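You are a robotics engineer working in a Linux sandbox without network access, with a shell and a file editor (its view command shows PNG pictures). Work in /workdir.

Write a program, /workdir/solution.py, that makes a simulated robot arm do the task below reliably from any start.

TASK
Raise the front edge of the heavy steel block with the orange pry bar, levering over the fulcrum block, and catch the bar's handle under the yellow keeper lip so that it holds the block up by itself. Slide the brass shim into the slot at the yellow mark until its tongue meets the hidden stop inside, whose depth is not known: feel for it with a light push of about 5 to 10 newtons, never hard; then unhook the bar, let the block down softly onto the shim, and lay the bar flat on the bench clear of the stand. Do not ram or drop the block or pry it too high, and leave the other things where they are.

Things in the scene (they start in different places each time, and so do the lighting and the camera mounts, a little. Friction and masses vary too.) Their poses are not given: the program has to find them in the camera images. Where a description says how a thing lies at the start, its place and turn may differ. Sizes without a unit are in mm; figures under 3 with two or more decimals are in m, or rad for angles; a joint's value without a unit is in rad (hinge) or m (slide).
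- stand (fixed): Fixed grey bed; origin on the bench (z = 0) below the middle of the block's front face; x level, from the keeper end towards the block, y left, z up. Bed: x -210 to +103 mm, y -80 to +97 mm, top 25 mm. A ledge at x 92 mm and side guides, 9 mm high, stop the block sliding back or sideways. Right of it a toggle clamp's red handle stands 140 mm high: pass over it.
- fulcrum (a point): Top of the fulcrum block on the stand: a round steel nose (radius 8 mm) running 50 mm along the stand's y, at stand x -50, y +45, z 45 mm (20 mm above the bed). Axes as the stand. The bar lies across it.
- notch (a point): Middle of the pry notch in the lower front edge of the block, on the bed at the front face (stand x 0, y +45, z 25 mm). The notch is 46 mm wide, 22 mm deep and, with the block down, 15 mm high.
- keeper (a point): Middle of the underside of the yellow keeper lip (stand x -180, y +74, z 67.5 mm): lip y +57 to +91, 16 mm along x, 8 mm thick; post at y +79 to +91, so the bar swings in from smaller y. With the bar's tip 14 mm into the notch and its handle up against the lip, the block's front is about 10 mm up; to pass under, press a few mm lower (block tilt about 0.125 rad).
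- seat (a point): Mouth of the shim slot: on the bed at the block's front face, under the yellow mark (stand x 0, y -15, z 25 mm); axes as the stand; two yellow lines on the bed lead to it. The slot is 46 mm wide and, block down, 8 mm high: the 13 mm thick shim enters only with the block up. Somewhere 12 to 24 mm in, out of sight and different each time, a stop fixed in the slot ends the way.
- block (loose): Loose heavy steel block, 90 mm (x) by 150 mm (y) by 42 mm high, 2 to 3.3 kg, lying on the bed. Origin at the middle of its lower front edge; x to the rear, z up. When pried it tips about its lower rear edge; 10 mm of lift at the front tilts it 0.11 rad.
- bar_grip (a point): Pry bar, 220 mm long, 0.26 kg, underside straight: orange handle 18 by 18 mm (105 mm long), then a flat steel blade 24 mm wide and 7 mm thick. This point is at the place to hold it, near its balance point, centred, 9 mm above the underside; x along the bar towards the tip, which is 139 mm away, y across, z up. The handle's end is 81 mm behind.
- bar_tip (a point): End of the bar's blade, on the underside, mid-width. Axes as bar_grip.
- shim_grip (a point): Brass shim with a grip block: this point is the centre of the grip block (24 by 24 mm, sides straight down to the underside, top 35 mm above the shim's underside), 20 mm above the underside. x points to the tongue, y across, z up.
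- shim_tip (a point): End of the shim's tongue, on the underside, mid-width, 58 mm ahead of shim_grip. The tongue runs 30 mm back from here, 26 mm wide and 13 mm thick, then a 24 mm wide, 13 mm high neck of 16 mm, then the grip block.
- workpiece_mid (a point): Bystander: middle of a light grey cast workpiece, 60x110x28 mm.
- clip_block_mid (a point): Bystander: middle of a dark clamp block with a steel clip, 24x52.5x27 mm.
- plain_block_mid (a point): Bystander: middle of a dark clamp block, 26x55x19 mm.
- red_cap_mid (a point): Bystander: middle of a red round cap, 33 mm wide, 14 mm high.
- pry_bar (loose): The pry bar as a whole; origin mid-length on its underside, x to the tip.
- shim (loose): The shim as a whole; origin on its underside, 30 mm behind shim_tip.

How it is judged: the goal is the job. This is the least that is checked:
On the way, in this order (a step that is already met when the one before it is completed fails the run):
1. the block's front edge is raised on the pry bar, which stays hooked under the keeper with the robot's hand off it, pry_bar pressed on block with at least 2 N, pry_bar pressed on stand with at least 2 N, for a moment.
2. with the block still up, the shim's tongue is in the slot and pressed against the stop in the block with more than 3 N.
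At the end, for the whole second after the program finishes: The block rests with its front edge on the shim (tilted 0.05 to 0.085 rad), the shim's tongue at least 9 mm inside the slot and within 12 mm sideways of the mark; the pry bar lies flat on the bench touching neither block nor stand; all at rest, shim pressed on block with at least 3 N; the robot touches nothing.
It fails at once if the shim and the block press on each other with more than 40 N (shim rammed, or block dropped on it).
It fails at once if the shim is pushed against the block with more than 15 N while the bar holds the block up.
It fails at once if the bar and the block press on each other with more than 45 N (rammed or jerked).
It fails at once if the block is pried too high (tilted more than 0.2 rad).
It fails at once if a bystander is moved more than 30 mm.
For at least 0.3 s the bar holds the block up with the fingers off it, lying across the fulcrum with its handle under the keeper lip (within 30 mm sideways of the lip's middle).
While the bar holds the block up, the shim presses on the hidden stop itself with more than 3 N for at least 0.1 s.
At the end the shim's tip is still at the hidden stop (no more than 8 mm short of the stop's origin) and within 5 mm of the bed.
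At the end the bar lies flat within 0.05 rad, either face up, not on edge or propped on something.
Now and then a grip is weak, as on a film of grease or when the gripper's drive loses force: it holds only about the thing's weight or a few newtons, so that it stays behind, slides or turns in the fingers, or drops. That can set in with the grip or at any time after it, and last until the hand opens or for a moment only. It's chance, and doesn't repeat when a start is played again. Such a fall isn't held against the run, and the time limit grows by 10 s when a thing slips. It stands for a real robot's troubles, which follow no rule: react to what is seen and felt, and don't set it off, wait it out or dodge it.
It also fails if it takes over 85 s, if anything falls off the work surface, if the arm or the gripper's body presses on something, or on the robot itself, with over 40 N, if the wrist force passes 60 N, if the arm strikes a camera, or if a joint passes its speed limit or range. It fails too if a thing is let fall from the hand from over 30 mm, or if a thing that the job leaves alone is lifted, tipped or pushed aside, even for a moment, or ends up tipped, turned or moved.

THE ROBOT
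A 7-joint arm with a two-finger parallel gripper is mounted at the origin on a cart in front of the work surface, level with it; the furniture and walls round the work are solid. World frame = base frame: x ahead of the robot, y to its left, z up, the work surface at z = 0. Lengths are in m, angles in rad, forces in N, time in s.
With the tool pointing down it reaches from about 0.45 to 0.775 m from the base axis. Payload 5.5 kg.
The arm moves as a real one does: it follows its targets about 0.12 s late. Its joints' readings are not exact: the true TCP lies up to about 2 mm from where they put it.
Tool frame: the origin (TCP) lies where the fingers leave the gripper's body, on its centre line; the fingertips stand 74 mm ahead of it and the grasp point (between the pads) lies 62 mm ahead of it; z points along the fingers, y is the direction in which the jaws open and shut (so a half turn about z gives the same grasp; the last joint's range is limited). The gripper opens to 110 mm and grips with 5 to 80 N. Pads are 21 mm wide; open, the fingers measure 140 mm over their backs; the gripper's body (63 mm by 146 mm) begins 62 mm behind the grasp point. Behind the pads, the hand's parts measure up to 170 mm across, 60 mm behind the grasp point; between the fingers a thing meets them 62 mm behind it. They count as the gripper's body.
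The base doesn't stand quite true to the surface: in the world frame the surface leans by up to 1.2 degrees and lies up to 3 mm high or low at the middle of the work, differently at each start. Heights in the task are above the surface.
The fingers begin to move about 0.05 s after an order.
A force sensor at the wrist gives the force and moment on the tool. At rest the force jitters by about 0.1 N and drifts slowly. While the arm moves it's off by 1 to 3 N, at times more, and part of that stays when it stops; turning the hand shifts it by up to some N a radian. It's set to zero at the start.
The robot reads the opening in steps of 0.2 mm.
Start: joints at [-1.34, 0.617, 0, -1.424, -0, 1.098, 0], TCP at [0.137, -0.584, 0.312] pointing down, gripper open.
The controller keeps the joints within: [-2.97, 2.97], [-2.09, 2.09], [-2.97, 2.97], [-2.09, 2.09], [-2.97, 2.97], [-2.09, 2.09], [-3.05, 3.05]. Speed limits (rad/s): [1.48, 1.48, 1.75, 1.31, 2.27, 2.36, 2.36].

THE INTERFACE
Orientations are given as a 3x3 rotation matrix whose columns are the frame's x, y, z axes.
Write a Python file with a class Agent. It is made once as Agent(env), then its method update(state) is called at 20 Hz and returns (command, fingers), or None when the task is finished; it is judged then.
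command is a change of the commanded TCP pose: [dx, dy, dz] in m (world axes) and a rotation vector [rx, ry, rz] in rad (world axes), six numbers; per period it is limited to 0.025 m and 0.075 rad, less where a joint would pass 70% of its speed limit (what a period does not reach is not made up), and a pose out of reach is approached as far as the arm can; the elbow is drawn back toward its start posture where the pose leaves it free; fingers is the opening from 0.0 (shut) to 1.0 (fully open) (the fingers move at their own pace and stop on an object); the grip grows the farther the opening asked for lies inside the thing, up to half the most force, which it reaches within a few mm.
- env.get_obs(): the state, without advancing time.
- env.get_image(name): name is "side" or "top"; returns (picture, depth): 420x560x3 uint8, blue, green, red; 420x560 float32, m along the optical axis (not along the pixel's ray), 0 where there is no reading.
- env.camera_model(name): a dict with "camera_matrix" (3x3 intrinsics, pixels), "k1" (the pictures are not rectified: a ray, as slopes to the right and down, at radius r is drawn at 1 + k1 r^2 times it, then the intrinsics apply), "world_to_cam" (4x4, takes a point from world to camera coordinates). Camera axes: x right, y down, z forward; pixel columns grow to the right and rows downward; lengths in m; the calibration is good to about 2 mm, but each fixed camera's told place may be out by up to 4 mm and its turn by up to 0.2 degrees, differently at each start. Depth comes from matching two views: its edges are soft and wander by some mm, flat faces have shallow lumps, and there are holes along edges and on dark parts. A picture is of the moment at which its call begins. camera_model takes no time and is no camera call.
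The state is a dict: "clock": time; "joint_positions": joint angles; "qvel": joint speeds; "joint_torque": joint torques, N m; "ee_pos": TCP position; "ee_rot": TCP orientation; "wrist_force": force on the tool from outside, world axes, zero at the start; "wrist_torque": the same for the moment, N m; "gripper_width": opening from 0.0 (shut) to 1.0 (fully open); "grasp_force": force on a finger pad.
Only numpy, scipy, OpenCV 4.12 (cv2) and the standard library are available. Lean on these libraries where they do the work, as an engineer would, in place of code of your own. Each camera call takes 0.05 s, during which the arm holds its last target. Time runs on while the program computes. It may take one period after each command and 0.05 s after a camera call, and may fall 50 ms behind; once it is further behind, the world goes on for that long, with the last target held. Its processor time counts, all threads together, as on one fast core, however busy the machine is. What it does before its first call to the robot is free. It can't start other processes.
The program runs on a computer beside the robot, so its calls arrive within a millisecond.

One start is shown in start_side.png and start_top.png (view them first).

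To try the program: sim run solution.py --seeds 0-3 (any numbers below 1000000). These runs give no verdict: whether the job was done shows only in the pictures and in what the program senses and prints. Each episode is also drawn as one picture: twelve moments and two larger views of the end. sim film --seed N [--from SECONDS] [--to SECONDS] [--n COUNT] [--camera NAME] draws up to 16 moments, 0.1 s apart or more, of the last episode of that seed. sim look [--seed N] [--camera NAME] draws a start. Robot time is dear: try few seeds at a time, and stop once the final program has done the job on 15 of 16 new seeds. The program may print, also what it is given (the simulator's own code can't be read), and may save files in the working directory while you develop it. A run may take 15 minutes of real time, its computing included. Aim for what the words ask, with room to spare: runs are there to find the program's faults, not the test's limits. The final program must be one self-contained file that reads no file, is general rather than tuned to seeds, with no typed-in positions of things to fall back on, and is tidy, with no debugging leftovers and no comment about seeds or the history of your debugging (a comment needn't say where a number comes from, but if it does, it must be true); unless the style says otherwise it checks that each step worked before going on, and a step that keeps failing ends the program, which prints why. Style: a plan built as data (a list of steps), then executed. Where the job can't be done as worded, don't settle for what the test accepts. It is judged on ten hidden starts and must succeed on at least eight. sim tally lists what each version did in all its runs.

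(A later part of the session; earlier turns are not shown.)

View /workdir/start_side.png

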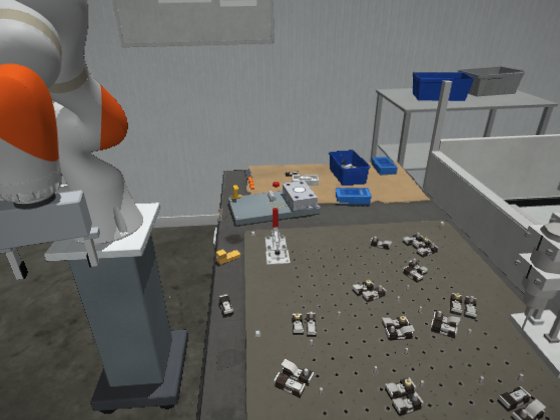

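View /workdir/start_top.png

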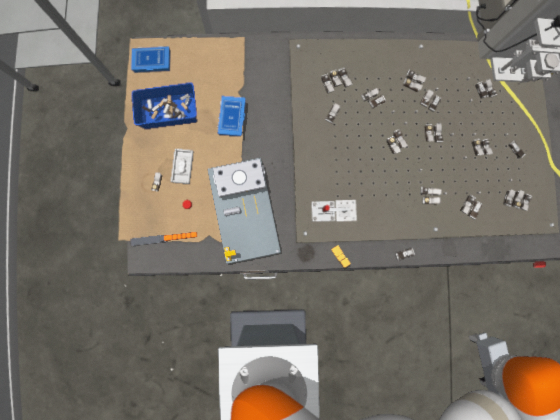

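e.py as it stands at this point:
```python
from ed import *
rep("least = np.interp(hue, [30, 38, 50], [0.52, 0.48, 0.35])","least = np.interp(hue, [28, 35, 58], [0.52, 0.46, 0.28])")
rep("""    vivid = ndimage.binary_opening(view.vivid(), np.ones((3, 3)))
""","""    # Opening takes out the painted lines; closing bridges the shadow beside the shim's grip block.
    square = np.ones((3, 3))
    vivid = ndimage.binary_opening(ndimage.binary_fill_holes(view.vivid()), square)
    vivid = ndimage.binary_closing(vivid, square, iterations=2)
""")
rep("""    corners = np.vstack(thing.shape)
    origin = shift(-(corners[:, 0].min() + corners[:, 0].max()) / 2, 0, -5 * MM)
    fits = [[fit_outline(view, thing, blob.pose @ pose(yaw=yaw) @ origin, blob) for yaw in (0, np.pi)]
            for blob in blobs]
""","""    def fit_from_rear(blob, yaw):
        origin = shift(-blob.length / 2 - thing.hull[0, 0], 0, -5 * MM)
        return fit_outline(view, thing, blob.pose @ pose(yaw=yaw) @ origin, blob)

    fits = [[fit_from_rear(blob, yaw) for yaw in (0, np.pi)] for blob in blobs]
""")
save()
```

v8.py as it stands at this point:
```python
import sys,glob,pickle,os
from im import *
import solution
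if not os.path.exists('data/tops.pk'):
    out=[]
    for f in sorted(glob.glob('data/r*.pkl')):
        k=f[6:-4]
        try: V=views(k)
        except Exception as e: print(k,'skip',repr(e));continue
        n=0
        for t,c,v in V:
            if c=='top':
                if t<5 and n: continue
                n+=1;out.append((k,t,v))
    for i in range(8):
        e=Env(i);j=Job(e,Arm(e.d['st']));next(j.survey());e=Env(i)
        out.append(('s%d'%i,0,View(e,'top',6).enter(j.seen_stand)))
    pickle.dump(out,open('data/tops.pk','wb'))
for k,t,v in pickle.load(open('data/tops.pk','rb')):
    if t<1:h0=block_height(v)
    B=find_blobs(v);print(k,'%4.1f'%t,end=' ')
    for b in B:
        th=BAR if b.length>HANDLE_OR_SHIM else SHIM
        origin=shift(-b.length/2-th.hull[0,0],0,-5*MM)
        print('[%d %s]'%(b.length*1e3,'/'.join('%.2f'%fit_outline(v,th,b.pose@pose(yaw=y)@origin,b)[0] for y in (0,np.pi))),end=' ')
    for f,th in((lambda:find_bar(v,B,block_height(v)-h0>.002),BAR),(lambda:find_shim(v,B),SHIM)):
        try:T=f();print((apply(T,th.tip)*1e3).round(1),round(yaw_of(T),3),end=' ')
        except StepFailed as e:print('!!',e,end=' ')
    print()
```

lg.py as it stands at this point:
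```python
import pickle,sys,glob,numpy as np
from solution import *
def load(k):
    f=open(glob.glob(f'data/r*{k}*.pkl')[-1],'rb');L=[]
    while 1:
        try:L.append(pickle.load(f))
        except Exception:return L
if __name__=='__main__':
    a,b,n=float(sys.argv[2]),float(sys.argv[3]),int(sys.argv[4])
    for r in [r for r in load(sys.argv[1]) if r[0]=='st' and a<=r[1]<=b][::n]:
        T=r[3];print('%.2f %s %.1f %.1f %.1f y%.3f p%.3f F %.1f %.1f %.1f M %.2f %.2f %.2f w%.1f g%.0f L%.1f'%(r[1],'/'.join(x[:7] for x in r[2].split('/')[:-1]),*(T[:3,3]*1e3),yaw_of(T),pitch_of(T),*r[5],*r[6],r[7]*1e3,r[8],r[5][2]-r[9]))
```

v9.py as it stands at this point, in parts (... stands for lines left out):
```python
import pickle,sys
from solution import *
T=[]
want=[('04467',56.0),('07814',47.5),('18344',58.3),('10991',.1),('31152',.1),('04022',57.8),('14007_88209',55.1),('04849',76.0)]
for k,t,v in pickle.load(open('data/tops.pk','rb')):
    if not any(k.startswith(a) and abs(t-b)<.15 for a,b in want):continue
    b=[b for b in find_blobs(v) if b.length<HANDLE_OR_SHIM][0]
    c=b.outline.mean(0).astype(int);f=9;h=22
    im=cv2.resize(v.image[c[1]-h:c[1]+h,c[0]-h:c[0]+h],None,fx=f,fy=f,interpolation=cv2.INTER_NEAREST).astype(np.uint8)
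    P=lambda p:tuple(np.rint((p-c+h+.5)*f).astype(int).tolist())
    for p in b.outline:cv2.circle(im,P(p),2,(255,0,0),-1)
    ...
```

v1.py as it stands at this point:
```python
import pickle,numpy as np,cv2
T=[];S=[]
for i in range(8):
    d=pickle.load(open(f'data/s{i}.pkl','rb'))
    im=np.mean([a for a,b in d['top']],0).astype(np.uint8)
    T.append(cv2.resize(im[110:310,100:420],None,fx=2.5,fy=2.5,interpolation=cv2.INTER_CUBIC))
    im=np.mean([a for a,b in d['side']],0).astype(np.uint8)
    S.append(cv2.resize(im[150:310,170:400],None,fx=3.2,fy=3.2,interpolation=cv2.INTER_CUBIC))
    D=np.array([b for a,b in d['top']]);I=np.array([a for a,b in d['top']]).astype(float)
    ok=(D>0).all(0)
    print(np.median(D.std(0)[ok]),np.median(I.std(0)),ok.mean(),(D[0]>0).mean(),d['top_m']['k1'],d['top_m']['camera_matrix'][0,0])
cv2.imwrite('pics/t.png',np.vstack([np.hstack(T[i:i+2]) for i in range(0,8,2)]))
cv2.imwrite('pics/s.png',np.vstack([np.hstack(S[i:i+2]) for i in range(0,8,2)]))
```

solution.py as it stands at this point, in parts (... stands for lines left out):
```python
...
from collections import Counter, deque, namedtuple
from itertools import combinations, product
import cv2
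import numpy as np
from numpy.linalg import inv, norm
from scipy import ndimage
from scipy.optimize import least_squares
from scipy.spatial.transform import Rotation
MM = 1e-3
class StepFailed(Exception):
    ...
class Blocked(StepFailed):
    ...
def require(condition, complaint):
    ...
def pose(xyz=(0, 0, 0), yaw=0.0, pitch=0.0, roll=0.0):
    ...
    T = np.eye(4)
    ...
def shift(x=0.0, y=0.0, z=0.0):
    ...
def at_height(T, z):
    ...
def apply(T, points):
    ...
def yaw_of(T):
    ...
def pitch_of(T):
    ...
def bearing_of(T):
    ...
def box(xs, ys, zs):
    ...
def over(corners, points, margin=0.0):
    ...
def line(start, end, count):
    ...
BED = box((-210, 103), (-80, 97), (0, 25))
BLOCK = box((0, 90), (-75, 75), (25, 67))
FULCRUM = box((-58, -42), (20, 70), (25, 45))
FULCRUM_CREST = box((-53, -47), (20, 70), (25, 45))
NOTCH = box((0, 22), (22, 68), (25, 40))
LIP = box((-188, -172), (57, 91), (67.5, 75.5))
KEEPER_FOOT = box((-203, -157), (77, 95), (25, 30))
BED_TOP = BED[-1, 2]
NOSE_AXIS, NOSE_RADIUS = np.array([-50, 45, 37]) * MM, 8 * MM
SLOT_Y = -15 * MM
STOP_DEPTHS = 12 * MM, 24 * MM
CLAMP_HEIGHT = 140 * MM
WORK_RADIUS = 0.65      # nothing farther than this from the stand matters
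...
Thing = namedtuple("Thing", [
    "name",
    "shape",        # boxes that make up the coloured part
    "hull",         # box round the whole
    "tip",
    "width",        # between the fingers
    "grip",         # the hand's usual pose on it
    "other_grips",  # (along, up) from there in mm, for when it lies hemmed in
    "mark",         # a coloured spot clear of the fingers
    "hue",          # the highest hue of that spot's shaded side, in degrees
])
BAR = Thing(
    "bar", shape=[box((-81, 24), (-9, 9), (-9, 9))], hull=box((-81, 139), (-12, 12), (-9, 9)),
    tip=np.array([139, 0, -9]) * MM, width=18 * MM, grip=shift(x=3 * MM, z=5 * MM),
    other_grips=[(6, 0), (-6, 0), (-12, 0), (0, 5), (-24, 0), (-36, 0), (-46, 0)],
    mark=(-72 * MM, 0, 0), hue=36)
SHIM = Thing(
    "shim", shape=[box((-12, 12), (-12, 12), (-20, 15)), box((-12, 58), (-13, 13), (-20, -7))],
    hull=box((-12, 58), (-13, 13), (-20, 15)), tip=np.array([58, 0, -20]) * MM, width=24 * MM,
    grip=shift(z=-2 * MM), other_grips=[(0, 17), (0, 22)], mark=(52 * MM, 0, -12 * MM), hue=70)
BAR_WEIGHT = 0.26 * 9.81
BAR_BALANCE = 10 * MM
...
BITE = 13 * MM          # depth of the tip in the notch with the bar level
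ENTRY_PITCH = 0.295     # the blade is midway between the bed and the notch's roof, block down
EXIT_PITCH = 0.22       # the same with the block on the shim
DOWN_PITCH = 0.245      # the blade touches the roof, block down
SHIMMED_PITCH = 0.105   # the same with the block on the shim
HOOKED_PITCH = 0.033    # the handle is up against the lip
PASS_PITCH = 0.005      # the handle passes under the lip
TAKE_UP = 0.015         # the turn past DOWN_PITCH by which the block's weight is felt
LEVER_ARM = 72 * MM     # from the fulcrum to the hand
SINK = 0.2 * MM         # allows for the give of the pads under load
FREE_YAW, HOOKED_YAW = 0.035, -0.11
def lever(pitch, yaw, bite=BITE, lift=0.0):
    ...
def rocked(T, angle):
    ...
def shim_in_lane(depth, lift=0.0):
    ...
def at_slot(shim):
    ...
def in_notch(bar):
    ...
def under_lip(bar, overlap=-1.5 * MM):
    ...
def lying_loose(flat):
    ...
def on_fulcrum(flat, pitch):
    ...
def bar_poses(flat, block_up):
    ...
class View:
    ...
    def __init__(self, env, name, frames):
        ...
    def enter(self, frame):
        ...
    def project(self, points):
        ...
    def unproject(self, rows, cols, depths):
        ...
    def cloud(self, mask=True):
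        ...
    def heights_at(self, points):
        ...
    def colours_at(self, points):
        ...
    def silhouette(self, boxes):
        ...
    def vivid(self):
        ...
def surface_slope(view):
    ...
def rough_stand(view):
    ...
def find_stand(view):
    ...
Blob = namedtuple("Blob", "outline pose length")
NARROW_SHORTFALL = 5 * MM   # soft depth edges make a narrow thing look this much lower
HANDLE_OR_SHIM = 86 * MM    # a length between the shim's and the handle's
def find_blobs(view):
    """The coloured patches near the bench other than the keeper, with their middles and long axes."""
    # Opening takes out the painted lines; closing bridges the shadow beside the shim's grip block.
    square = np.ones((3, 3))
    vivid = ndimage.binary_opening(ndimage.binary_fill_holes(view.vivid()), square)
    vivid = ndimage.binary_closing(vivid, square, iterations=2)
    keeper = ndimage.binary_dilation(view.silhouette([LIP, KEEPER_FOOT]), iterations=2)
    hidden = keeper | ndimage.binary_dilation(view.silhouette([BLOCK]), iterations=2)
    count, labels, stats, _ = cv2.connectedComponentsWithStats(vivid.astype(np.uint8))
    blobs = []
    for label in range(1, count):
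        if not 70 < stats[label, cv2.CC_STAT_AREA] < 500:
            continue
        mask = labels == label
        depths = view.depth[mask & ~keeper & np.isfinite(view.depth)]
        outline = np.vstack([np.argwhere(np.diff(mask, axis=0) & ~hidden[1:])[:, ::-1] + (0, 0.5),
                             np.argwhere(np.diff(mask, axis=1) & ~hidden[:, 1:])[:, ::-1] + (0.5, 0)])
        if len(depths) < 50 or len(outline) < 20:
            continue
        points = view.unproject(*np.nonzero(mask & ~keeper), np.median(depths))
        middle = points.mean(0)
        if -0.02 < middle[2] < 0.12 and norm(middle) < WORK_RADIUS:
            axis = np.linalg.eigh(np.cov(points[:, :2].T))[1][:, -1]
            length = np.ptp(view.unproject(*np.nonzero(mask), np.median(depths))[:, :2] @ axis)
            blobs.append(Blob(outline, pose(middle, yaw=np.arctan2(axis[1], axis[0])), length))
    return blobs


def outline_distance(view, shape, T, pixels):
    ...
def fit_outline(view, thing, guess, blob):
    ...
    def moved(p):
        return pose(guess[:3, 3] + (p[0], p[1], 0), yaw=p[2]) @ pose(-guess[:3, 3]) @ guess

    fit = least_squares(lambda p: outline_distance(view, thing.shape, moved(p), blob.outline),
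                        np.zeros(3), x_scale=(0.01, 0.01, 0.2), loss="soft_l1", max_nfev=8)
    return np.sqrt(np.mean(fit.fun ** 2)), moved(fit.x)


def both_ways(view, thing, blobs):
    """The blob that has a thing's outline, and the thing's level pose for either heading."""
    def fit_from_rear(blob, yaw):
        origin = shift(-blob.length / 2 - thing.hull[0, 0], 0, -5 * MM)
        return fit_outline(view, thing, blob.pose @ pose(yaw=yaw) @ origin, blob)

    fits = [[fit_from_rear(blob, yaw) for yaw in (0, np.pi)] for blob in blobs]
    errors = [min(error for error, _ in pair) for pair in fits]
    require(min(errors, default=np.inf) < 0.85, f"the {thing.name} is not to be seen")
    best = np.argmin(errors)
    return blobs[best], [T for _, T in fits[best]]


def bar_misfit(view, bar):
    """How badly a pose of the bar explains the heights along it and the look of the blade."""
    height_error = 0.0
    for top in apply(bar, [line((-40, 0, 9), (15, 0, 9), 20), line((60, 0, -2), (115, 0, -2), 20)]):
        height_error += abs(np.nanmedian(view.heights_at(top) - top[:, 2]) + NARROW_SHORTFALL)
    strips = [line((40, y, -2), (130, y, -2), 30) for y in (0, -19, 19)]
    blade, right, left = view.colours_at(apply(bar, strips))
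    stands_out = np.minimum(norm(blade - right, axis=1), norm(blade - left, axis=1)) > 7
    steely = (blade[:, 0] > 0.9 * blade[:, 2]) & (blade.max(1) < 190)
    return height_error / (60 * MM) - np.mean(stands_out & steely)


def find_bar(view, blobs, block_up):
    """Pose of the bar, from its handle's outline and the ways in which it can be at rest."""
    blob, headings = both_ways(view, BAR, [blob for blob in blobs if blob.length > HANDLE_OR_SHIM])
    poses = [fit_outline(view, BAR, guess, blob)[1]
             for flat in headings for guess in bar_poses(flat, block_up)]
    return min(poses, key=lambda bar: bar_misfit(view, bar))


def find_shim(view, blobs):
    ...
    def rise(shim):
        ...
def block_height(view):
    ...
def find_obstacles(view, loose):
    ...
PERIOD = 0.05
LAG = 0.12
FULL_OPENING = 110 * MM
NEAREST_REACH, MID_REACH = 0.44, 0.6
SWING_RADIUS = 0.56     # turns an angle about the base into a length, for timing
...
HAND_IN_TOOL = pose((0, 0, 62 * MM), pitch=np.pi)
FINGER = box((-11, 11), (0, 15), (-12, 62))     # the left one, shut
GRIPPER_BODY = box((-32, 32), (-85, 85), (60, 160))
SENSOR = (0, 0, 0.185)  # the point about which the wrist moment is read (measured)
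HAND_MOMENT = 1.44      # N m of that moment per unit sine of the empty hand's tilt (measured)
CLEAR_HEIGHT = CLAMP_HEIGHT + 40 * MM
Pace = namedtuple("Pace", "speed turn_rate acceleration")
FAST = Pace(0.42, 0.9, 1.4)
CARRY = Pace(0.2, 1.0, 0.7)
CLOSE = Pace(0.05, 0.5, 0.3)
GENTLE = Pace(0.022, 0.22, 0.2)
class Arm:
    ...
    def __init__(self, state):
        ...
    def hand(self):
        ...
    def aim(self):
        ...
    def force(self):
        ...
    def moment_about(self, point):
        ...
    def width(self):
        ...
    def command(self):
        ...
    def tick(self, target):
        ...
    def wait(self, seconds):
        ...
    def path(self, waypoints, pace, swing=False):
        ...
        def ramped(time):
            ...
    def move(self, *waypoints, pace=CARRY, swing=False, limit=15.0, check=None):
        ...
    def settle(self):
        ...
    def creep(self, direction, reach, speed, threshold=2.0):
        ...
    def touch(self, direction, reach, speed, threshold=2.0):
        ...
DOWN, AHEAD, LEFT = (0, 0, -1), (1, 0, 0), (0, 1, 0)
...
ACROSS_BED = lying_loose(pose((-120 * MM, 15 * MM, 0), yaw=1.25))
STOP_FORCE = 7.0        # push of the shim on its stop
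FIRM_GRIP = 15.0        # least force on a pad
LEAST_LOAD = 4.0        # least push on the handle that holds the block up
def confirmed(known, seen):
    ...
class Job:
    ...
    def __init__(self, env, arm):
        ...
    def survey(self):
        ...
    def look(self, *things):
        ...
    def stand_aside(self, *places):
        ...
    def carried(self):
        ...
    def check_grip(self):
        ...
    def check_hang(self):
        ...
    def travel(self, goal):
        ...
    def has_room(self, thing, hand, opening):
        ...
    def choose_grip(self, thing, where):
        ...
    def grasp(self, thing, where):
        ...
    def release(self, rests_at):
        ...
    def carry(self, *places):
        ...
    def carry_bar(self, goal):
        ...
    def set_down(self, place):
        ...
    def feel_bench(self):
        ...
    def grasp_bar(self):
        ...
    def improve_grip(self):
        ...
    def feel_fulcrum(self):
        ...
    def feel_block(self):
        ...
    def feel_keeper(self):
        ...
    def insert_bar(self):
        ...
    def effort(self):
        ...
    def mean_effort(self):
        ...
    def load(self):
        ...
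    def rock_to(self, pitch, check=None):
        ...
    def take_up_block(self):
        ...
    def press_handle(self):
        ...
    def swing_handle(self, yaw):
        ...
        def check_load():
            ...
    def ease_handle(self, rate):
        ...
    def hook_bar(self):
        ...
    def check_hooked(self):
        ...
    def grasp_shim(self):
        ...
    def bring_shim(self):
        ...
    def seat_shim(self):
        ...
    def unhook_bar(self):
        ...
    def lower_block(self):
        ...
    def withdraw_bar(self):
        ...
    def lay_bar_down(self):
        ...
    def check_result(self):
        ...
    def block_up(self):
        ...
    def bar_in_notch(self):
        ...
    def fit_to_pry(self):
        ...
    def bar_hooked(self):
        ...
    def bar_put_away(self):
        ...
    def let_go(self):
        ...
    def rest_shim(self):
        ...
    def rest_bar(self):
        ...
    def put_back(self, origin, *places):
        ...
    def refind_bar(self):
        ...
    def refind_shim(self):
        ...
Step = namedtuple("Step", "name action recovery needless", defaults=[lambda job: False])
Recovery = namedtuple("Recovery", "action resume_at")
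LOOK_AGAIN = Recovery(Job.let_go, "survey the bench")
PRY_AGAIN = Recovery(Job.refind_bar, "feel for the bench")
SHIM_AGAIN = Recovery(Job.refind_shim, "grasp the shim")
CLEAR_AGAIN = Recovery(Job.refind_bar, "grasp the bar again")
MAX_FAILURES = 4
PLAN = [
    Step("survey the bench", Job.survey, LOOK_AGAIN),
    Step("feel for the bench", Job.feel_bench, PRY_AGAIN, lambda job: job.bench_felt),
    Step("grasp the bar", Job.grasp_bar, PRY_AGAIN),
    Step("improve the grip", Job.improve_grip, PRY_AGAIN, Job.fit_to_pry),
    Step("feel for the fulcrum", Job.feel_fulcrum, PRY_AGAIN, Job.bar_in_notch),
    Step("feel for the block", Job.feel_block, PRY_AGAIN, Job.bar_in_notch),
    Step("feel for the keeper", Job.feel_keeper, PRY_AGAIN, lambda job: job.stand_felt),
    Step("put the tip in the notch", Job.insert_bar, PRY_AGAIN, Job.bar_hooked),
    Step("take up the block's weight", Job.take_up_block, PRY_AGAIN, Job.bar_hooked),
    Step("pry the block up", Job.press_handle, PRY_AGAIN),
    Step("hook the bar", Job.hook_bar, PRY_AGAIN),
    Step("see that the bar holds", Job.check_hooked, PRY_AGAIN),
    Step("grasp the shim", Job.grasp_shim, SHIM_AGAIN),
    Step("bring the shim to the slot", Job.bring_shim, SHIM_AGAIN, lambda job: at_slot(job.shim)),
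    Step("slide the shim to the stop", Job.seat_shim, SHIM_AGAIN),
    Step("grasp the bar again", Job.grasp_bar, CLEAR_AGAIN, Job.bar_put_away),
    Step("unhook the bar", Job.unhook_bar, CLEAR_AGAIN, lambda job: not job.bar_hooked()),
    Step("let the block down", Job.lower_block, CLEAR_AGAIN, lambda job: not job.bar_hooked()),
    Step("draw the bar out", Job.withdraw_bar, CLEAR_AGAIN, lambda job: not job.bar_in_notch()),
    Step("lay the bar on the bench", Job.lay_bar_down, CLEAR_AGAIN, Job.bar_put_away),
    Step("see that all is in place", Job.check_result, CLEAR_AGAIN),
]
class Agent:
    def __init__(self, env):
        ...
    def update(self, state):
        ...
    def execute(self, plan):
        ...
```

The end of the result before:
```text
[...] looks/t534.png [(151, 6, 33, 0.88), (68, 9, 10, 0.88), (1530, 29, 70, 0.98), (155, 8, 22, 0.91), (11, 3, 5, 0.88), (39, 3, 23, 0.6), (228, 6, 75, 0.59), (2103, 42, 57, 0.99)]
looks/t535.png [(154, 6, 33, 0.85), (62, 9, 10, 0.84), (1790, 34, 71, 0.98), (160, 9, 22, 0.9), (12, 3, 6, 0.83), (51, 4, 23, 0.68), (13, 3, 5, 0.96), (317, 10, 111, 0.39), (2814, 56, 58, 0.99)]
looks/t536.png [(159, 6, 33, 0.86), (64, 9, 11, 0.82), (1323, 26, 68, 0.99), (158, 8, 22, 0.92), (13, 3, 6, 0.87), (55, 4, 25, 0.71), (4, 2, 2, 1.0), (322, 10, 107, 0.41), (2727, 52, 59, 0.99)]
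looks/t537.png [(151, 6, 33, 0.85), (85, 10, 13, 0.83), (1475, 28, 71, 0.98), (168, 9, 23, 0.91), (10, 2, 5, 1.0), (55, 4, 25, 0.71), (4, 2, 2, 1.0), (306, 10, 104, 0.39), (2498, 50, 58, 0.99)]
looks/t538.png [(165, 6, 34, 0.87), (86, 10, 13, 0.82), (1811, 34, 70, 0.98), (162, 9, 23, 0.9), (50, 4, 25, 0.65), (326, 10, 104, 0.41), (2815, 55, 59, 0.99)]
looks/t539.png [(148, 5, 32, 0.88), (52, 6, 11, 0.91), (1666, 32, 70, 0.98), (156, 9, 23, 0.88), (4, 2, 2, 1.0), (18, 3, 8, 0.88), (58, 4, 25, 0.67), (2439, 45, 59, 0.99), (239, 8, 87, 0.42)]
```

```bash
cd /workdir && cat > e.py <<'E'
from ed import *
between('def both_ways(', 'def bar_misfit(', '''def match_outline(view, thing, blobs):
    """The blob that has a thing's outline, and the thing's level pose for each heading that fits."""
    def fit_from_rear(blob, yaw):
        origin = shift(-blob.length / 2 - thing.hull[0, 0], 0, -5 * MM)
        return fit_outline(view, thing, blob.pose @ pose(yaw=yaw) @ origin, blob)

    fits = [[fit_from_rear(blob, yaw) for yaw in (0, np.pi)] for blob in blobs]
    errors = [min(error for error, _ in pair) for pair in fits]
    require(min(errors, default=np.inf) < 1.0, f"the {thing.name} is not to be seen")
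    best = np.argmin(errors)
    return blobs[best], [T for error, T in fits[best] if error < errors[best] + 0.3]


''')
save()
E
cat ed.py; python3 e.py; sed -i 's/both_ways(view/match_outline(view/' solution.py; grep -n "match_outline\|def bar_misfit" solution.py
cat > c3.py <<'E'
import pickle
from solution import *
np.set_printoptions(linewidth=200)
for k,t,v in pickle.load(open('data/tops.pk','rb')):
    if k.startswith('31152'):
        b=[b for b in find_blobs(v) if b.length<HANDLE_OR_SHIM][0];c=b.outline.mean(0).astype(int)
        sl=np.s_[c[1]-2:c[1]+9,c[0]-5:c[0]+9]
        print(v.hsv[sl][...,0].astype(int));print((v.hsv[sl][...,1]*100).astype(int));print(v.vivid()[sl].astype(int))
    if k.startswith('26766') and abs(t-14)<.2:
        sq=np.ones((3,3));m=ndimage.binary_closing(ndimage.binary_opening(ndimage.binary_fill_holes(v.vivid()),sq),sq,iterations=2)
        im=cv2.resize(v.image,None,fx=2,fy=2).astype(np.uint8);cv2.drawContours(im,cv2.findContours(cv2.resize(m.astype(np.uint8),None,fx=2,fy=2,interpolation=0),cv2.RETR_LIST,cv2.CHAIN_APPROX_NONE)[0],-1,(255,0,0),1);cv2.imwrite('pics/t.png',im)
E
python3 c3.py
```

View /workdir/pics/t.png

```text
s=open('/workdir/solution.py').read()
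def rep(a,b):
    global s
    assert s.count(a)==1,(s.count(a),a)
    s=s.replace(a,b)
def between(a,b,new):
    global s
    i=s.index(a);j=s.index(b,i);s=s[:i]+new+s[j:]
def save(): open('/workdir/solution.py','w').write(s)
377:def match_outline(view, thing, blobs):
390:def bar_misfit(view, bar):
404:    blob, headings = match_outline(view, BAR, [blob for blob in blobs if blob.length > HANDLE_OR_SHIM])
420:    blob, headings = match_outline(view, SHIM, [blob for blob in blobs if blob.length < HANDLE_OR_SHIM])
[[35 36 37 38 38 37 38 41 36 32 30 25 36 29]
 [34 35 37 37 38 36 36 39 36 32 23 22 36 38]
 [34 36 36 36 38 39 38 39 37 33 36 25 27 29]
 [31 34 35 36 36 37 37 37 38 35 33 27 35 27]
 [28 33 35 36 35 36 36 36 36 35 31 31 31 26]
 [29 34 36 36 35 36 36 35 35 35 33 35 32 29]
 [25 30 34 35 36 35 35 35 35 35 36 41 32 25]
 [26 31 35 35 36 36 35 36 38 38 38 38 33 29]
 [30 21 35 36 35 36 37 38 39 39 39 38 35 29]
 [31 32 36 34 35 36 37 38 38 39 39 39 37 31]
 [28 25 33 36 35 35 36 38 38 39 39 39 38 35]]
[[52 57 58 57 57 57 57 56 46 18  6  5  4  6]
 [42 56 57 57 58 57 57 57 49 23  7  5  6  5]
 [33 55 56 55 57 58 57 57 55 34 11  6  6  6]
 [17 45 50 51 53 57 57 58 56 44 18  7  6  6]
 [10 32 48 50 50 52 52 53 56 44 21 11  7  5]
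 [ 8 24 43 49 50 50 49 48 50 45 38 38 15  7]
 [ 7 13 36 48 49 49 45 44 48 53 57 55 30  8]
 [ 8 10 28 42 43 47 50 57 57 58 58 57 36  9]
 [ 7  9 22 35 42 56 58 58 58 58 58 57 47 16]
 [ 6  7 11 33 35 53 58 57 58 58 58 57 56 27]
 [ 8  7  9 25 35 45 58 58 58 58 57 57 57 39]]
[[1 1 1 1 1 1 1 1 1 0 0 0 0 0]
 [0 1 1 1 1 1 1 1 1 0 0 0 0 0]
 [0 1 1 1 1 1 1 1 1 0 0 0 0 0]
 [0 0 1 1 1 1 1 1 1 0 0 0 0 0]
 [0 0 1 1 1 1 1 1 1 0 0 0 0 0]
 [0 0 0 1 1 1 1 1 1 0 0 0 0 0]
 [0 0 0 1 1 1 0 0 1 1 1 1 0 0]
 [0 0 0 0 0 1 1 1 1 1 1 1 0 0]
 [0 0 0 0 0 1 1 1 1 1 1 1 1 0]
 [0 0 0 0 0 1 1 1 1 1 1 1 1 0]
 [0 0 0 0 0 0 1 1 1 1 1 1 1 0]]
```

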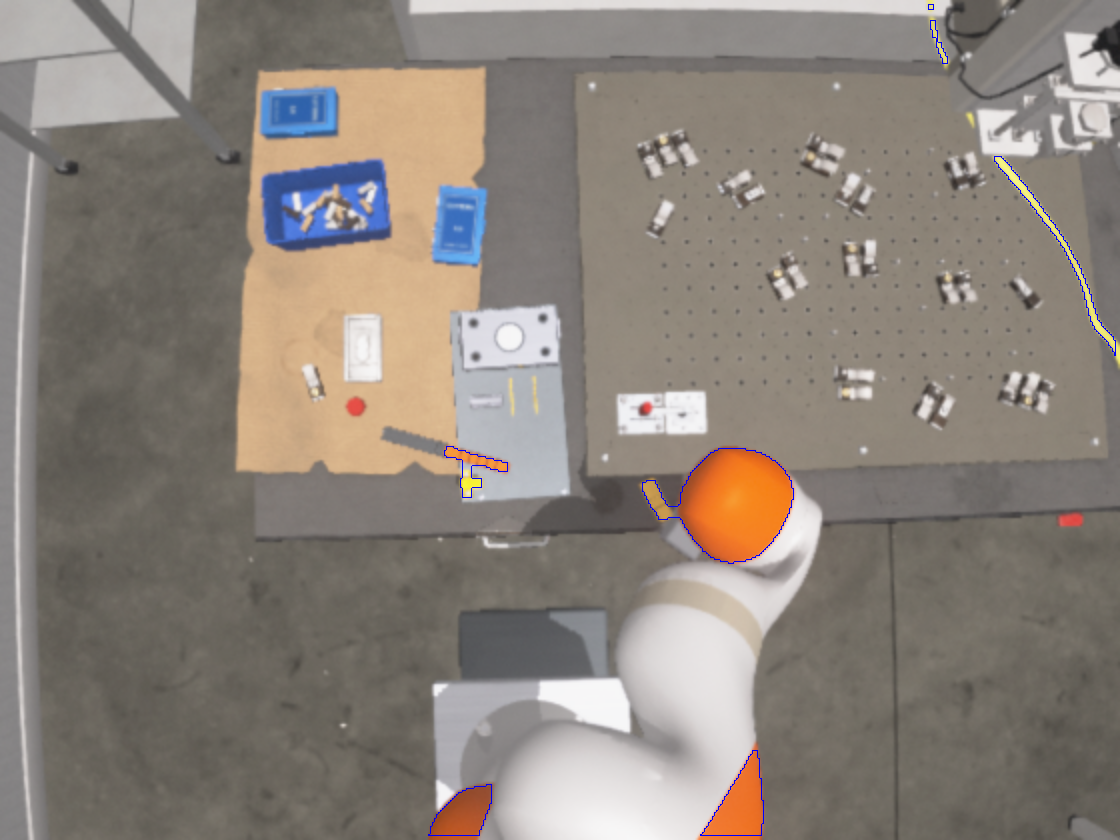

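```bash
cd /workdir && grep -n "binary_closing" solution.py; cat > e.py <<'E'
from ed import *
rep("ndimage.binary_closing(vivid, square, iterations=2)","ndimage.binary_closing(vivid, square)")
save()
E
python3 e.py; python3 v8.py | awk '!s[$1 $3 $4 $5 $6]++' | grep -v "^[0-9_]* *[0-9.]* \[1[0-9]* [0-9./]*\] \[[-0-9. ]*\] [-0-9.]* !!"; python3 lg.py 07814 38 46.5 2
```

```text
332:    vivid = ndimage.binary_closing(vivid, square, iterations=2)
04022_13063  0.1 [106 0.29/0.29] [69 0.49/0.42] [-153.5  385.     0. ] 1.748 [-161.1 -352.5    0. ] -0.478 
04022_13063 57.8 [47 1.30/0.60] [105 0.29/0.29] [-152.4  385.4    0. ] 1.732 [ 22.2 -16.2  25. ] 0.043 
04442_88643  0.1 [107 0.28/0.28] [70 0.36/0.32] [-200.7  370.7    0. ] 1.866 [-201.5 -310.9    0. ] -0.13 
04442_88643 51.3 [47 1.38/0.65] [102 0.53/0.53] [20.4 44.5 37.6] 0.032 [ 22.7 -17.9  25. ] -0.032 
04442_88643 59.8 [47 1.38/0.62] [104 0.55/0.55] [-11.7  40.4  50. ] -0.001 [ 22.7 -17.   25. ] -0.019 
04442_88643 71.5 [47 0.59/0.62] [107 0.29/0.29] [-198.7  371.4    0. ] 1.852 [ 22.7 -17.   25. ] -0.019 
04467_13040  0.1 [71 0.34/0.32] [108 0.27/0.27] [-44.  389.2   0. ] 1.001 [-224.5 -200.4    0. ] -0.236 
04467_13040 56.0 [49 1.29/0.46] [107 0.27/0.27] [-42.7 389.3   0. ] 0.995 [ 25.2 -17.7  25. ] -0.03 
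04467_13040 58.9 [49 1.30/0.46] [107 0.27/0.27] [-42.7 389.3   0. ] 0.995 [ 25.2 -17.7  25. ] -0.03 
04467_13040 60.6 [49 1.29/0.46] [106 0.27/0.27] [-42.7 389.3   0. ] 0.995 [ 25.2 -17.7  25. ] -0.03 
04849_87582  0.1 [68 0.45/0.40] [108 0.30/0.30] [-93.1 362.8   0. ] 1.076 [-153.1 -364.4    0. ] -0.173 
04849_87582 27.4 [103 0.38/0.38] [30 1.15/1.21] [13.5 41.5 42.9] -0.132 !! the shim is not to be seen 
04849_87582 35.1 [103 0.39/0.39] [68 0.46/0.53] [13.5 41.5 42.9] -0.132 [-152.3 -364.     0. ] -0.111 
04849_87582 43.6 [103 0.38/0.38] [69 0.40/0.33] [13.5 41.5 42.9] -0.132 [-151.9 -363.9   -0. ] -0.056 
04849_87582 76.0 [47 1.23/0.27] [108 0.29/0.29] [-90.4 361.5   0. ] 1.063 [ 23.9 -17.1  25. ] -0.016 
04849_87582 77.6 [44 1.24/0.27] [108 0.29/0.29] [-90.2 361.4   0. ] 1.061 [ 23.6 -18.   25. ] -0.036 
04849_87582 78.8 [47 1.25/0.32] [108 0.28/0.28] [-90.4 361.5   0. ] 1.063 [ 23.9 -16.6  25. ] -0.005 
04849_87582 80.4 [44 1.25/0.31] [108 0.29/0.29] [-90.7 361.7   0. ] 1.065 [ 23.9 -16.6  25. ] -0.005 
04849_87582 81.6 [47 1.29/0.32] [108 0.28/0.28] [-90.5 361.6   0. ] 1.064 [ 24.3 -16.2  25. ] 0.004 
07814_13040  0.1 [69 0.32/0.32] [108 0.23/0.23] [-192.   351.7    0. ] 1.456 [-201.3 -191.    -0. ] -0.545 
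07814_13040 47.5 [46 1.27/0.36] [104 0.55/0.55] [13.9 40.1 42.9] -0.139 [ 25.7 -19.3  25. ] -0.027 
07814_13040 48.5 [45 1.28/0.38] [104 0.55/0.55] [13.9 40.1 42.9] -0.139 [ 25.7 -20.1  25. ] -0.041 
10991_13040  0.1 [106 0.46/0.46] [72 0.39/0.37] [-197.   375.1    0. ] 1.981 [-166.1 -226.4    0. ] 0.415 
12488_88210  0.1 [72 0.38/0.32] [107 0.28/0.28] [-99.2 406.2   0. ] 1.018 [-226.2 -176.5    0. ] 0.072 
12488_88210 18.4 [107 0.38/0.38] [72 0.37/0.33] [-11.7  43.2  50.4] 0.236 [-226.2 -176.5   -0. ] 0.075 
12488_88210 57.7 [50 1.26/0.46] [107 0.52/0.52] [14.  42.5 42.9] -0.131 [ 22.5 -18.4  25. ] -0.03 
12488_88210 64.1 [50 1.26/0.46] [107 0.54/0.54] [13.8 43.  42.9] -0.127 [ 22.5 -18.4  25. ] -0.03 
12494_13095  0.1 [73 0.43/0.38] [106 0.27/0.27] [-150.5  370.7    0. ] 1.565 [-155.3 -292.5    0. ] 0.139 
12494_13095 55.4 [54 1.33/0.58] [106 0.30/0.30] [-148.8  370.9    0. ] 1.558 [ 16.  -13.8  25. ] 0.047 
13242_88112  0.1 [109 0.31/0.31] [70 0.44/0.42] [-203.3  374.2    0. ] 1.797 [-184.7 -247.3    0. ] -0.065 
13242_88112 35.6 [65 0.35/0.27] [105 0.56/0.56] [14.8 42.1 42.9] -0.125 [-39.6 -17.8  25. ] -0.038 
13242_88112 64.5 [50 1.32/0.58] [109 0.30/0.30] [-198.7  375.     0. ] 1.778 [ 21.7 -18.7  25. ] -0.031 
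13532_87534  0.1 [107 0.30/0.30] [74 0.47/0.43] [-58.7 362.7   0. ] 1.407 [-177.8 -228.6    0. ] 0.313 
14007_88112  0.1 [105 0.30/0.30] [72 0.33/0.32] [-99.2 336.6   0. ] 1.239 [-187.2 -208.     0. ] 0.296 
14007_88209  0.1 [105 0.30/0.30] [72 0.33/0.32] [-99.2 336.6   0. ] 1.239 [-187.2 -208.     0. ] 0.296 
14007_88209 55.1 [57 0.36/0.36] [106 0.29/0.29] [-102.8  339.9    0. ] 1.237 [ 11.8 -23.1  25. ] -0.086 
15229_88210  0.1 [105 0.27/0.27] [74 0.55/0.49] [-30.1 362.2   0. ] 1.356 [-238.2 -352.6    0. ] -0.085 
15229_88210 27.7 [107 0.48/0.48] [46 1.21/1.19] [13.8 39.8 42.9] -0.139 !! the shim is not to be seen 
15229_88210 56.6 [57 1.20/0.62] [108 0.31/0.31] [-28.8 363.1   0. ] 1.351 [ 16.5 -13.5  25. ] 0.108 
18344_13040  0.1 [104 0.26/0.26] [74 0.39/0.32] [-100.5  366.6    0. ] 1.459 [-191.6 -252.6    0. ] 0.449 
18344_13040 58.3 [49 1.22/0.33] [104 0.19/0.19] [-102.9  367.1    0. ] 1.472 [ 23.1 -18.8  25. ] -0.041 
18344_13040 59.9 [49 1.22/0.34] [104 0.19/0.19] [-102.9  367.1    0. ] 1.472 [ 23.1 -18.8  25. ] -0.041 
25436_12839  0.1 [107 0.28/0.28] [72 0.43/0.41] [-136.1  375.5    0. ] 1.46 [-134.  -320.4    0. ] 0.312 
25436_12839 28.6 [105 0.50/0.50] [54 1.10/1.18] [13.3 40.3 42.9] -0.137 !! the shim is not to be seen 
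25436_12839 36.1 [105 0.50/0.50] [70 0.35/0.35] [13.3 40.3 42.9] -0.137 [-123.3 -104.1    0. ] -0.141 
25436_12839 71.8 [49 1.19/0.38] [107 0.27/0.27] [-139.6  375.5    0. ] 1.466 [ 17.8 -17.8  25. ] -0.022 
25436_88452  0.1 [107 0.28/0.28] [72 0.42/0.41] [-136.2  375.5    0. ] 1.46 [-134.  -320.3    0. ] 0.313 
25436_88452 49.2 [105 0.56/0.57] [54 1.10/1.18] [13.8 43.2 42.9] -0.115 !! the shim is not to be seen 
25436_88452 66.2 [52 1.20/0.38] [105 0.56/0.57] [13.8 43.2 42.9] -0.115 [ 17.7 -17.7  25. ] -0.022 
25436_88614  0.1 [107 0.28/0.28] [72 0.43/0.41] [-136.1  375.5    0. ] 1.46 [-134.  -320.4    0. ] 0.312 
25436_88614 28.6 [105 0.50/0.50] [54 1.10/1.18] [13.3 40.3 42.9] -0.137 !! the shim is not to be seen 
25436_88614 36.1 [105 0.50/0.50] [70 0.35/0.35] [13.3 40.3 42.9] -0.137 [-123.3 -104.1    0. ] -0.141 
26766_88382  0.1 [105 0.29/0.29] [72 0.35/0.31] [-170.9  394.4    0. ] 1.607 [-194. -204.    0.] 0.412 
26766_88382 14.0 [103 0.42/0.42] [70 0.48/0.53] [-91.6 219.4   0.6] 1.237 [-194.2 -204.1    0. ] 0.43 
26766_88382 45.5 [66 0.63/0.58] [104 0.40/0.40] [12.5 37.8 42.9] -0.151 [-47.6 -20.8  25. ] -0.068 
26766_88382 73.8 [52 1.18/0.43] [105 0.28/0.28] [-171.3  394.4    0. ] 1.599 [ 16.9 -15.3  25. ] 0.016 
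31152_13101  0.1 [108 0.34/0.34] [72 0.83/0.85] [-78.3 363.4   0. ] 1.356 [-196.9 -326.2    0. ] 0.22 
36399_88112  0.1 [73 0.44/0.37] [108 0.27/0.27] [-185.3  388.3    0. ] 1.604 [-183.9 -311.4   -0. ] 0.008 
36399_88112 26.7 [104 0.53/0.53] [45 1.23/1.17] [12.6 45.  42.9] -0.112 !! the shim is not to be seen 
36399_88112 27.8 [104 0.53/0.53] [36 1.18/1.22] [12.6 45.  42.9] -0.112 !! the shim is not to be seen 
36399_88209  0.1 [73 0.44/0.37] [108 0.27/0.27] [-185.3  388.3    0. ] 1.604 [-183.9 -311.4   -0. ] 0.008 
36399_88209 27.2 [104 0.53/0.53] [45 1.20/1.17] [12.6 45.  42.9] -0.112 !! the shim is not to be seen 
36399_88209 56.7 [54 1.24/0.38] [108 0.28/0.28] [-184.7  388.2   -0. ] 1.603 [ 16.6 -17.2  25. ] -0.029 
43699_12797  0.1 [71 0.41/0.37] [105 0.29/0.29] [-148.3  379.9    0. ] 1.403 [-164.  -348.2    0. ] -0.065 
43699_12797 13.5 [99 0.67/0.67] [-54.6 175.6  25. ] 1.364 !! the shim is not to be seen 
43699_88598  0.1 [71 0.41/0.37] [105 0.29/0.29] [-148.3  379.9    0. ] 1.403 [-164.  -348.2    0. ] -0.065 
44221_88112  0.1 [105 0.31/0.31] [72 0.37/0.38] [-100.4  376.6    0. ] 1.444 [-184.5 -182.1    0. ] 0.221 
44221_88112 55.1 [51 1.30/0.56] [105 0.29/0.29] [-102.8  377.3    0. ] 1.449 [ 17.8 -19.3  25. ] -0.059 
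46057_13114  0.1 [69 0.43/0.40] [108 0.32/0.32] [-205.1  411.9    0. ] 1.525 [-168.6 -332.4    0. ] -0.492 
46057_13114 56.2 [50 1.15/0.36] [105 0.26/0.26] [-202.5  410.4    0. ] 1.514 [ 16.7 -17.7  25. ] -0.025 
s0  0.0 [69 0.52/0.38] [107 0.29/0.29] [-143.5  369.9    0. ] 1.44 [-140.8 -358.8   -0. ] -0.298 
s1  0.0 [68 0.26/0.30] [107 0.30/0.30] [-117.1  355.9   -0. ] 1.394 [-225.2 -217.     0. ] -0.265 
s2  0.0 [68 0.46/0.46] [108 0.30/0.30] [-93.1 362.9  -0. ] 1.076 [-153.  -364.2    0. ] -0.165 
s3  0.0 [107 0.30/0.30] [74 0.47/0.43] [-58.8 362.7   0. ] 1.407 [-177.8 -228.6    0. ] 0.314 
s4  0.0 [109 0.31/0.31] [70 0.44/0.41] [-203.4  374.2    0. ] 1.797 [-184.7 -247.2    0. ] -0.064 
s5  0.0 [105 0.30/0.30] [72 0.33/0.32] [-99.2 336.6   0. ] 1.239 [-187.2 -208.1    0. ] 0.296 
s6  0.0 [105 0.31/0.31] [72 0.36/0.36] [-100.4  376.6    0. ] 1.444 [-184.3 -182.3    0. ] 0.21 
s7  0.0 [73 0.44/0.37] [108 0.27/0.27] [-185.2  388.3    0. ] 1.603 [-183.9 -311.4    0. ] 0.007 
38.00 seat_sh/creep -43.2 -16.0 44.0 y0.000 p0.000 F -0.4 0.0 -1.0 M -0.02 0.02 0.00 w23.8 g34 L-0.8
38.10 seat_sh/creep -42.8 -16.0 44.0 y0.000 p0.000 F -0.3 0.2 -1.1 M -0.02 0.02 0.01 w23.8 g34 L-0.6
38.20 seat_sh/creep -42.3 -16.0 44.0 y0.000 p0.000 F -0.3 0.3 -1.2 M -0.02 0.02 0.01 w23.8 g34 L-0.5
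38.30 seat_sh/creep -41.9 -16.0 44.0 y0.000 p0.000 F -0.1 0.1 -0.8 M -0.01 0.02 0.01 w23.8 g34 L-0.1
38.40 seat_sh/creep -41.5 -16.0 44.0 y0.000 p0.000 F -0.3 0.2 -1.0 M -0.03 0.02 0.01 w23.8 g34 L-0.7
38.50 seat_sh/creep -41.0 -16.0 44.0 y0.000 p0.000 F -0.3 0.3 -1.2 M -0.02 0.02 0.00 w23.8 g34 L-0.7
38.60 seat_sh/creep -40.5 -16.0 44.0 y0.000 p0.000 F -0.3 0.2 -1.3 M -0.02 0.03 0.02 w23.8 g34 L-0.4
38.70 seat_sh/creep -40.1 -16.0 44.0 y-0.000 p0.000 F -0.3 0.5 -1.3 M -0.04 0.03 0.02 w23.8 g34 L-0.5
38.80 seat_sh/creep -39.6 -16.0 44.0 y0.000 p0.000 F -0.3 0.3 -1.3 M -0.02 0.03 0.02 w23.8 g34 L-0.3
38.90 seat_sh/creep -39.2 -16.0 44.0 y0.000 p0.000 F -0.3 0.3 -1.1 M -0.03 0.04 0.02 w23.8 g34 L-0.2
39.00 seat_sh/creep -38.7 -16.0 44.0 y0.000 p0.000 F -0.2 0.1 -1.3 M -0.03 0.04 0.01 w23.8 g34 L-0.1
39.10 seat_sh/creep -38.3 -16.0 44.0 y0.000 p0.000 F -0.3 0.3 -1.2 M -0.01 0.02 0.02 w23.8 g34 L-0.5
39.20 seat_sh/creep -37.9 -16.0 44.0 y-0.000 p0.000 F -0.1 0.5 -1.0 M -0.00 0.01 0.00 w23.8 g34 L0.0
39.30 seat_sh/creep -37.4 -16.0 44.0 y-0.000 p0.000 F 0.2 0.2 -1.2 M -0.02 0.04 0.00 w23.8 g34 L1.0
39.40 seat_sh/creep -37.0 -16.0 44.0 y-0.000 p0.000 F 0.3 0.1 -1.2 M -0.03 0.03 0.00 w23.8 g34 L1.1
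39.50 seat_sh/creep -36.5 -16.0 44.0 y0.000 p0.000 F 0.2 0.2 -1.2 M -0.02 0.04 -0.01 w23.8 g34 L1.1
39.60 seat_sh/creep -36.1 -16.0 44.0 y0.000 p0.000 F 0.1 0.1 -1.5 M -0.03 0.03 0.01 w23.8 g34 L0.6
39.70 seat_sh/creep -35.6 -16.0 44.0 y0.000 p0.000 F -0.1 0.1 -1.2 M -0.03 0.03 0.00 w23.8 g34 L0.2
39.80 seat_sh/creep -35.2 -16.0 44.0 y0.000 p0.000 F 0.1 0.4 -0.9 M -0.02 0.03 -0.01 w23.8 g34 L0.7
39.90 seat_sh/creep -34.7 -16.0 44.0 y-0.000 p0.000 F -0.2 0.5 -1.2 M -0.02 0.03 0.01 w23.8 g34 L-0.0
40.00 seat_sh/creep -34.3 -16.0 44.0 y0.000 p0.000 F -0.7 0.2 -1.2 M -0.03 0.15 0.01 w23.8 g34 L0.2
40.10 seat_sh/creep -34.0 -16.0 43.9 y0.000 p0.001 F -2.5 0.0 -0.2 M -0.03 0.52 0.02 w23.8 g34 L0.7
40.20 seat_sh -34.4 -16.0 44.0 y0.000 p0.000 F -0.3 0.4 -1.4 M -0.03 0.06 0.00 w23.8 g34 L0.2
40.30 seat_sh -34.3 -16.0 44.0 y0.000 p0.000 F 0.0 0.1 -1.4 M -0.02 0.04 -0.00 w23.8 g34 L0.7
40.40 seat_sh -34.1 -16.0 44.0 y0.000 p0.000 F -1.7 0.2 -0.7 M -0.00 0.32 0.02 w23.8 g34 L0.0
40.50 seat_sh -34.0 -16.0 43.9 y0.000 p0.001 F -3.0 0.1 -0.1 M 0.01 0.56 0.02 w23.8 g34 L-0.1
40.60 seat_sh -33.8 -16.0 43.9 y-0.000 p0.001 F -3.2 0.1 -0.2 M 0.01 0.56 0.02 w23.8 g34 L-0.3
40.70 seat_sh -33.6 -16.0 43.9 y-0.000 p0.001 F -3.1 0.2 0.0 M -0.00 0.56 0.02 w23.8 g34 L-0.1
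40.80 seat_sh -33.5 -16.0 43.9 y-0.000 p0.001 F -3.2 0.2 -0.0 M -0.00 0.55 0.04 w23.8 g34 L-0.2
40.90 seat_sh -33.3 -16.0 43.9 y0.000 p0.001 F -3.1 0.3 -0.1 M -0.02 0.55 0.02 w23.8 g34 L-0.3
41.00 seat_sh -33.2 -16.0 43.9 y-0.000 p0.001 F -3.2 0.1 -0.2 M -0.02 0.56 0.03 w23.8 g34 L-0.3
41.10 seat_sh -33.0 -16.0 43.9 y0.000 p0.001 F -3.5 0.4 -0.3 M -0.03 0.56 0.03 w23.8 g34 L-0.4
41.20 seat_sh -32.9 -16.0 43.9 y0.000 p0.001 F -3.2 0.4 -0.1 M -0.02 0.55 0.03 w23.8 g34 L-0.2
41.30 seat_sh -32.7 -16.0 43.9 y0.000 p0.001 F -3.4 0.3 0.1 M -0.01 0.56 0.03 w23.8 g34 L-0.0
41.40 seat_sh -32.6 -16.0 43.9 y0.000 p0.001 F -3.4 0.4 -0.0 M -0.02 0.57 0.03 w23.8 g34 L-0.2
41.50 seat_sh -32.4 -16.0 43.9 y0.000 p0.001 F -3.4 0.4 -0.1 M -0.02 0.55 0.05 w23.8 g34 L-0.2
41.60 seat_sh -32.3 -16.0 43.9 y0.000 p0.001 F -3.3 0.4 -0.1 M -0.02 0.55 0.03 w23.8 g34 L-0.2
41.70 seat_sh -32.2 -16.0 43.9 y-0.000 p0.001 F -3.5 0.4 -0.0 M -0.03 0.55 0.04 w23.8 g34 L-0.2
41.80 seat_sh -32.0 -16.0 43.9 y0.000 p0.001 F -3.3 0.3 0.0 M -0.01 0.56 0.02 w23.8 g34 L-0.1
41.90 seat_sh -31.9 -16.0 43.9 y-0.000 p0.001 F -3.2 0.4 -0.1 M -0.02 0.56 0.03 w23.8 g34 L-0.3
42.00 seat_sh -31.7 -16.0 43.9 y0.000 p0.001 F -3.3 0.4 -0.1 M -0.02 0.55 0.03 w23.8 g34 L-0.2
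42.10 seat_sh -31.6 -16.0 43.9 y-0.000 p0.001 F -3.3 0.5 -0.1 M -0.02 0.55 0.03 w23.8 g34 L-0.2
42.20 seat_sh -31.4 -16.0 43.9 y-0.000 p0.001 F -3.3 0.6 -0.1 M -0.01 0.54 0.04 w23.8 g34 L-0.2
42.30 seat_sh -31.3 -16.0 43.9 y-0.000 p0.001 F -3.0 0.4 -0.0 M -0.03 0.55 0.03 w23.8 g34 L-0.2
42.40 seat_sh -31.1 -16.0 43.9 y-0.000 p0.001 F -3.2 0.4 -0.2 M -0.02 0.55 0.02 w23.8 g34 L-0.3
42.50 seat_sh -31.0 -16.0 43.9 y0.000 p0.001 F -3.1 0.4 0.1 M -0.03 0.57 0.02 w23.8 g34 L-0.1
42.60 seat_sh -30.8 -16.0 43.9 y-0.000 p0.001 F -3.2 0.3 0.0 M -0.02 0.56 0.02 w23.8 g34 L-0.1
42.70 seat_sh -30.7 -16.0 43.9 y-0.000 p0.001 F -3.3 0.4 -0.1 M -0.02 0.57 0.02 w23.8 g34 L-0.3
42.80 seat_sh -30.5 -16.0 43.9 y0.000 p0.001 F -3.3 0.3 -0.2 M -0.03 0.56 0.03 w23.8 g34 L-0.3
42.90 seat_sh -30.4 -16.0 43.9 y0.000 p0.001 F -3.0 0.2 -0.2 M -0.03 0.56 0.03 w23.8 g34 L-0.1
43.00 seat_sh -30.2 -16.0 43.9 y-0.000 p0.001 F -3.2 -0.0 -0.2 M -0.02 0.57 0.01 w23.8 g34 L-0.3
43.10 seat_sh -30.1 -16.0 43.9 y-0.000 p0.001 F -3.1 0.0 -0.1 M -0.03 0.57 0.02 w23.8 g34 L-0.1
43.20 seat_sh -29.9 -16.0 43.9 y-0.000 p0.001 F -3.2 0.1 -0.2 M -0.03 0.58 0.01 w23.8 g34 L-0.3
43.30 seat_sh -29.8 -16.0 43.9 y-0.000 p0.001 F -3.1 -0.2 -0.1 M -0.02 0.56 0.02 w23.8 g34 L-0.2
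43.40 seat_sh -29.6 -16.0 43.9 y-0.000 p0.001 F -3.1 0.1 0.1 M -0.02 0.58 0.03 w23.8 g34 L-0.1
43.50 seat_sh -29.5 -16.0 43.9 y-0.000 p0.001 F -3.3 -0.0 0.2 M -0.01 0.58 0.01 w23.8 g34 L0.1
43.60 seat_sh -29.3 -16.0 43.9 y-0.000 p0.001 F -3.4 -0.2 0.3 M -0.02 0.58 0.00 w23.8 g34 L0.2
43.70 seat_sh -29.2 -16.0 43.9 y-0.000 p0.001 F -3.4 -0.1 0.3 M -0.03 0.57 0.01 w23.8 g34 L0.1
43.80 seat_sh -29.0 -16.0 43.9 y-0.000 p0.001 F -3.2 -0.1 0.3 M -0.02 0.58 0.04 w23.8 g34 L0.2
43.90 seat_sh -28.9 -16.0 43.9 y-0.000 p0.001 F -3.1 -0.0 0.5 M -0.03 0.58 0.00 w23.8 g34 L0.4
44.00 seat_sh -28.7 -16.0 44.0 y0.000 p0.001 F -3.2 -0.2 0.5 M -0.02 0.58 0.00 w23.8 g34 L0.4
44.10 seat_sh -28.6 -16.0 43.9 y-0.000 p0.001 F -3.8 -0.3 1.2 M -0.02 0.70 0.02 w23.8 g40 L1.0
44.20 seat_sh -28.5 -16.0 44.0 y-0.000 p0.001 F -5.2 -0.2 2.3 M 0.02 0.95 0.01 w23.8 g40 L2.1
44.30 seat_sh -28.5 -16.0 43.9 y-0.000 p0.001 F -5.8 -0.4 2.8 M -0.02 1.07 0.02 w23.8 g40 L2.7
44.40 seat_sh -28.4 -16.0 43.9 y-0.000 p0.001 F -6.2 -0.3 3.0 M -0.01 1.10 0.01 w23.8 g40 L2.8
44.50 seat_sh -28.4 -16.0 43.9 y-0.000 p0.001 F -6.3 -0.6 3.1 M -0.02 1.12 0.03 w23.8 g40 L3.0
44.60 seat_sh -28.3 -16.0 43.9 y-0.000 p0.001 F -6.3 -0.4 3.1 M -0.03 1.14 0.03 w23.8 g40 L2.9
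44.70 seat_sh/move -28.3 -16.0 43.9 y-0.000 p0.001 F -6.4 -0.5 3.4 M -0.03 1.16 0.02 w23.8 g40 L3.3
44.80 seat_sh/move -28.3 -16.0 43.9 y-0.000 p0.001 F -6.3 -0.4 13.9 M 0.06 1.15 0.03 w23.8 g40 L13.7
44.90 refind_/let_go/wait -28.3 -16.1 43.8 y-0.000 p0.000 F -5.6 -0.4 18.5 M 0.05 1.10 0.00 w23.8 g40 L18.4
45.00 refind_/let_go/wait -28.4 -16.1 43.9 y-0.000 p0.001 F -2.9 -0.3 4.4 M -0.00 0.56 0.01 w23.8 g40 L4.2
45.10 refind_/let_go/wait -28.4 -16.0 43.9 y-0.000 p0.001 F -2.7 -0.2 3.3 M 0.01 0.47 0.00 w23.8 g40 L3.2
45.20 refind_/let_go/release/wait -28.4 -16.1 43.9 y-0.000 p0.002 F -2.5 -0.1 3.1 M 0.00 0.43 0.01 w23.8 g40 L2.9
45.30 refind_/let_go/release/wait -28.3 -16.0 43.9 y-0.000 p0.001 F -0.0 0.1 0.1 M -0.02 0.01 -0.00 w29.1 g0 L-0.0
45.40 refind_/let_go/release/wait -28.3 -16.0 43.9 y-0.000 p0.001 F -0.1 -0.1 0.2 M -0.03 0.00 0.01 w32.6 g0 L0.1
45.50 refind_/stand_a/travel/move -28.3 -16.0 43.9 y-0.000 p0.001 F -0.0 0.1 0.2 M -0.01 0.01 0.02 w33.0 g0 L0.0
45.60 refind_/stand_a/travel/move -28.4 -16.0 44.5 y-0.000 p0.001 F -0.0 0.1 -2.0 M -0.01 0.00 0.00 w33.0 g0 L0.4
45.70 refind_/stand_a/travel/move -28.6 -16.0 52.0 y-0.000 p0.002 F -0.1 0.0 -3.7 M -0.05 0.02 -0.01 w33.0 g0 L1.0
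45.80 refind_/stand_a/travel/move -28.5 -16.0 72.0 y-0.000 p0.002 F -0.1 -0.3 -3.5 M -0.01 0.00 -0.01 w33.0 g0 L0.8
45.90 refind_/stand_a/travel/move -28.2 -16.0 105.0 y-0.000 p0.002 F 1.1 -0.4 -0.9 M -0.01 0.02 -0.00 w33.0 g0 L4.0
46.00 refind_/stand_a/travel/move -27.8 -16.1 140.4 y0.000 p0.001 F 1.7 0.4 4.0 M 0.02 -0.00 -0.01 w33.0 g0 L5.2
46.10 refind_/stand_a/travel/move -29.2 -19.3 165.4 y0.001 p-0.000 F 1.1 2.9 3.4 M 0.17 -0.07 0.01 w33.0 g0 L3.3
46.20 refind_/stand_a/travel/move -35.5 -33.2 177.1 y0.001 p-0.000 F 1.5 4.1 4.2 M 0.17 -0.10 0.00 w33.0 g0 L4.2
46.30 refind_/stand_a/travel/move -48.5 -59.8 179.7 y0.001 p0.000 F 3.3 2.1 1.4 M 0.13 -0.10 0.00 w33.0 g0 L12.9
46.40 refind_/stand_a/travel/move -68.4 -95.2 180.1 y0.001 p0.001 F 2.1 -0.5 1.0 M -0.01 -0.05 0.00 w33.0 g0 L8.9
46.50 refind_/stand_a/travel/move -92.2 -131.0 180.2 y0.000 p0.001 F -0.1 -0.6 0.7 M -0.06 -0.03 0.01 w33.0 g0 L0.6
```

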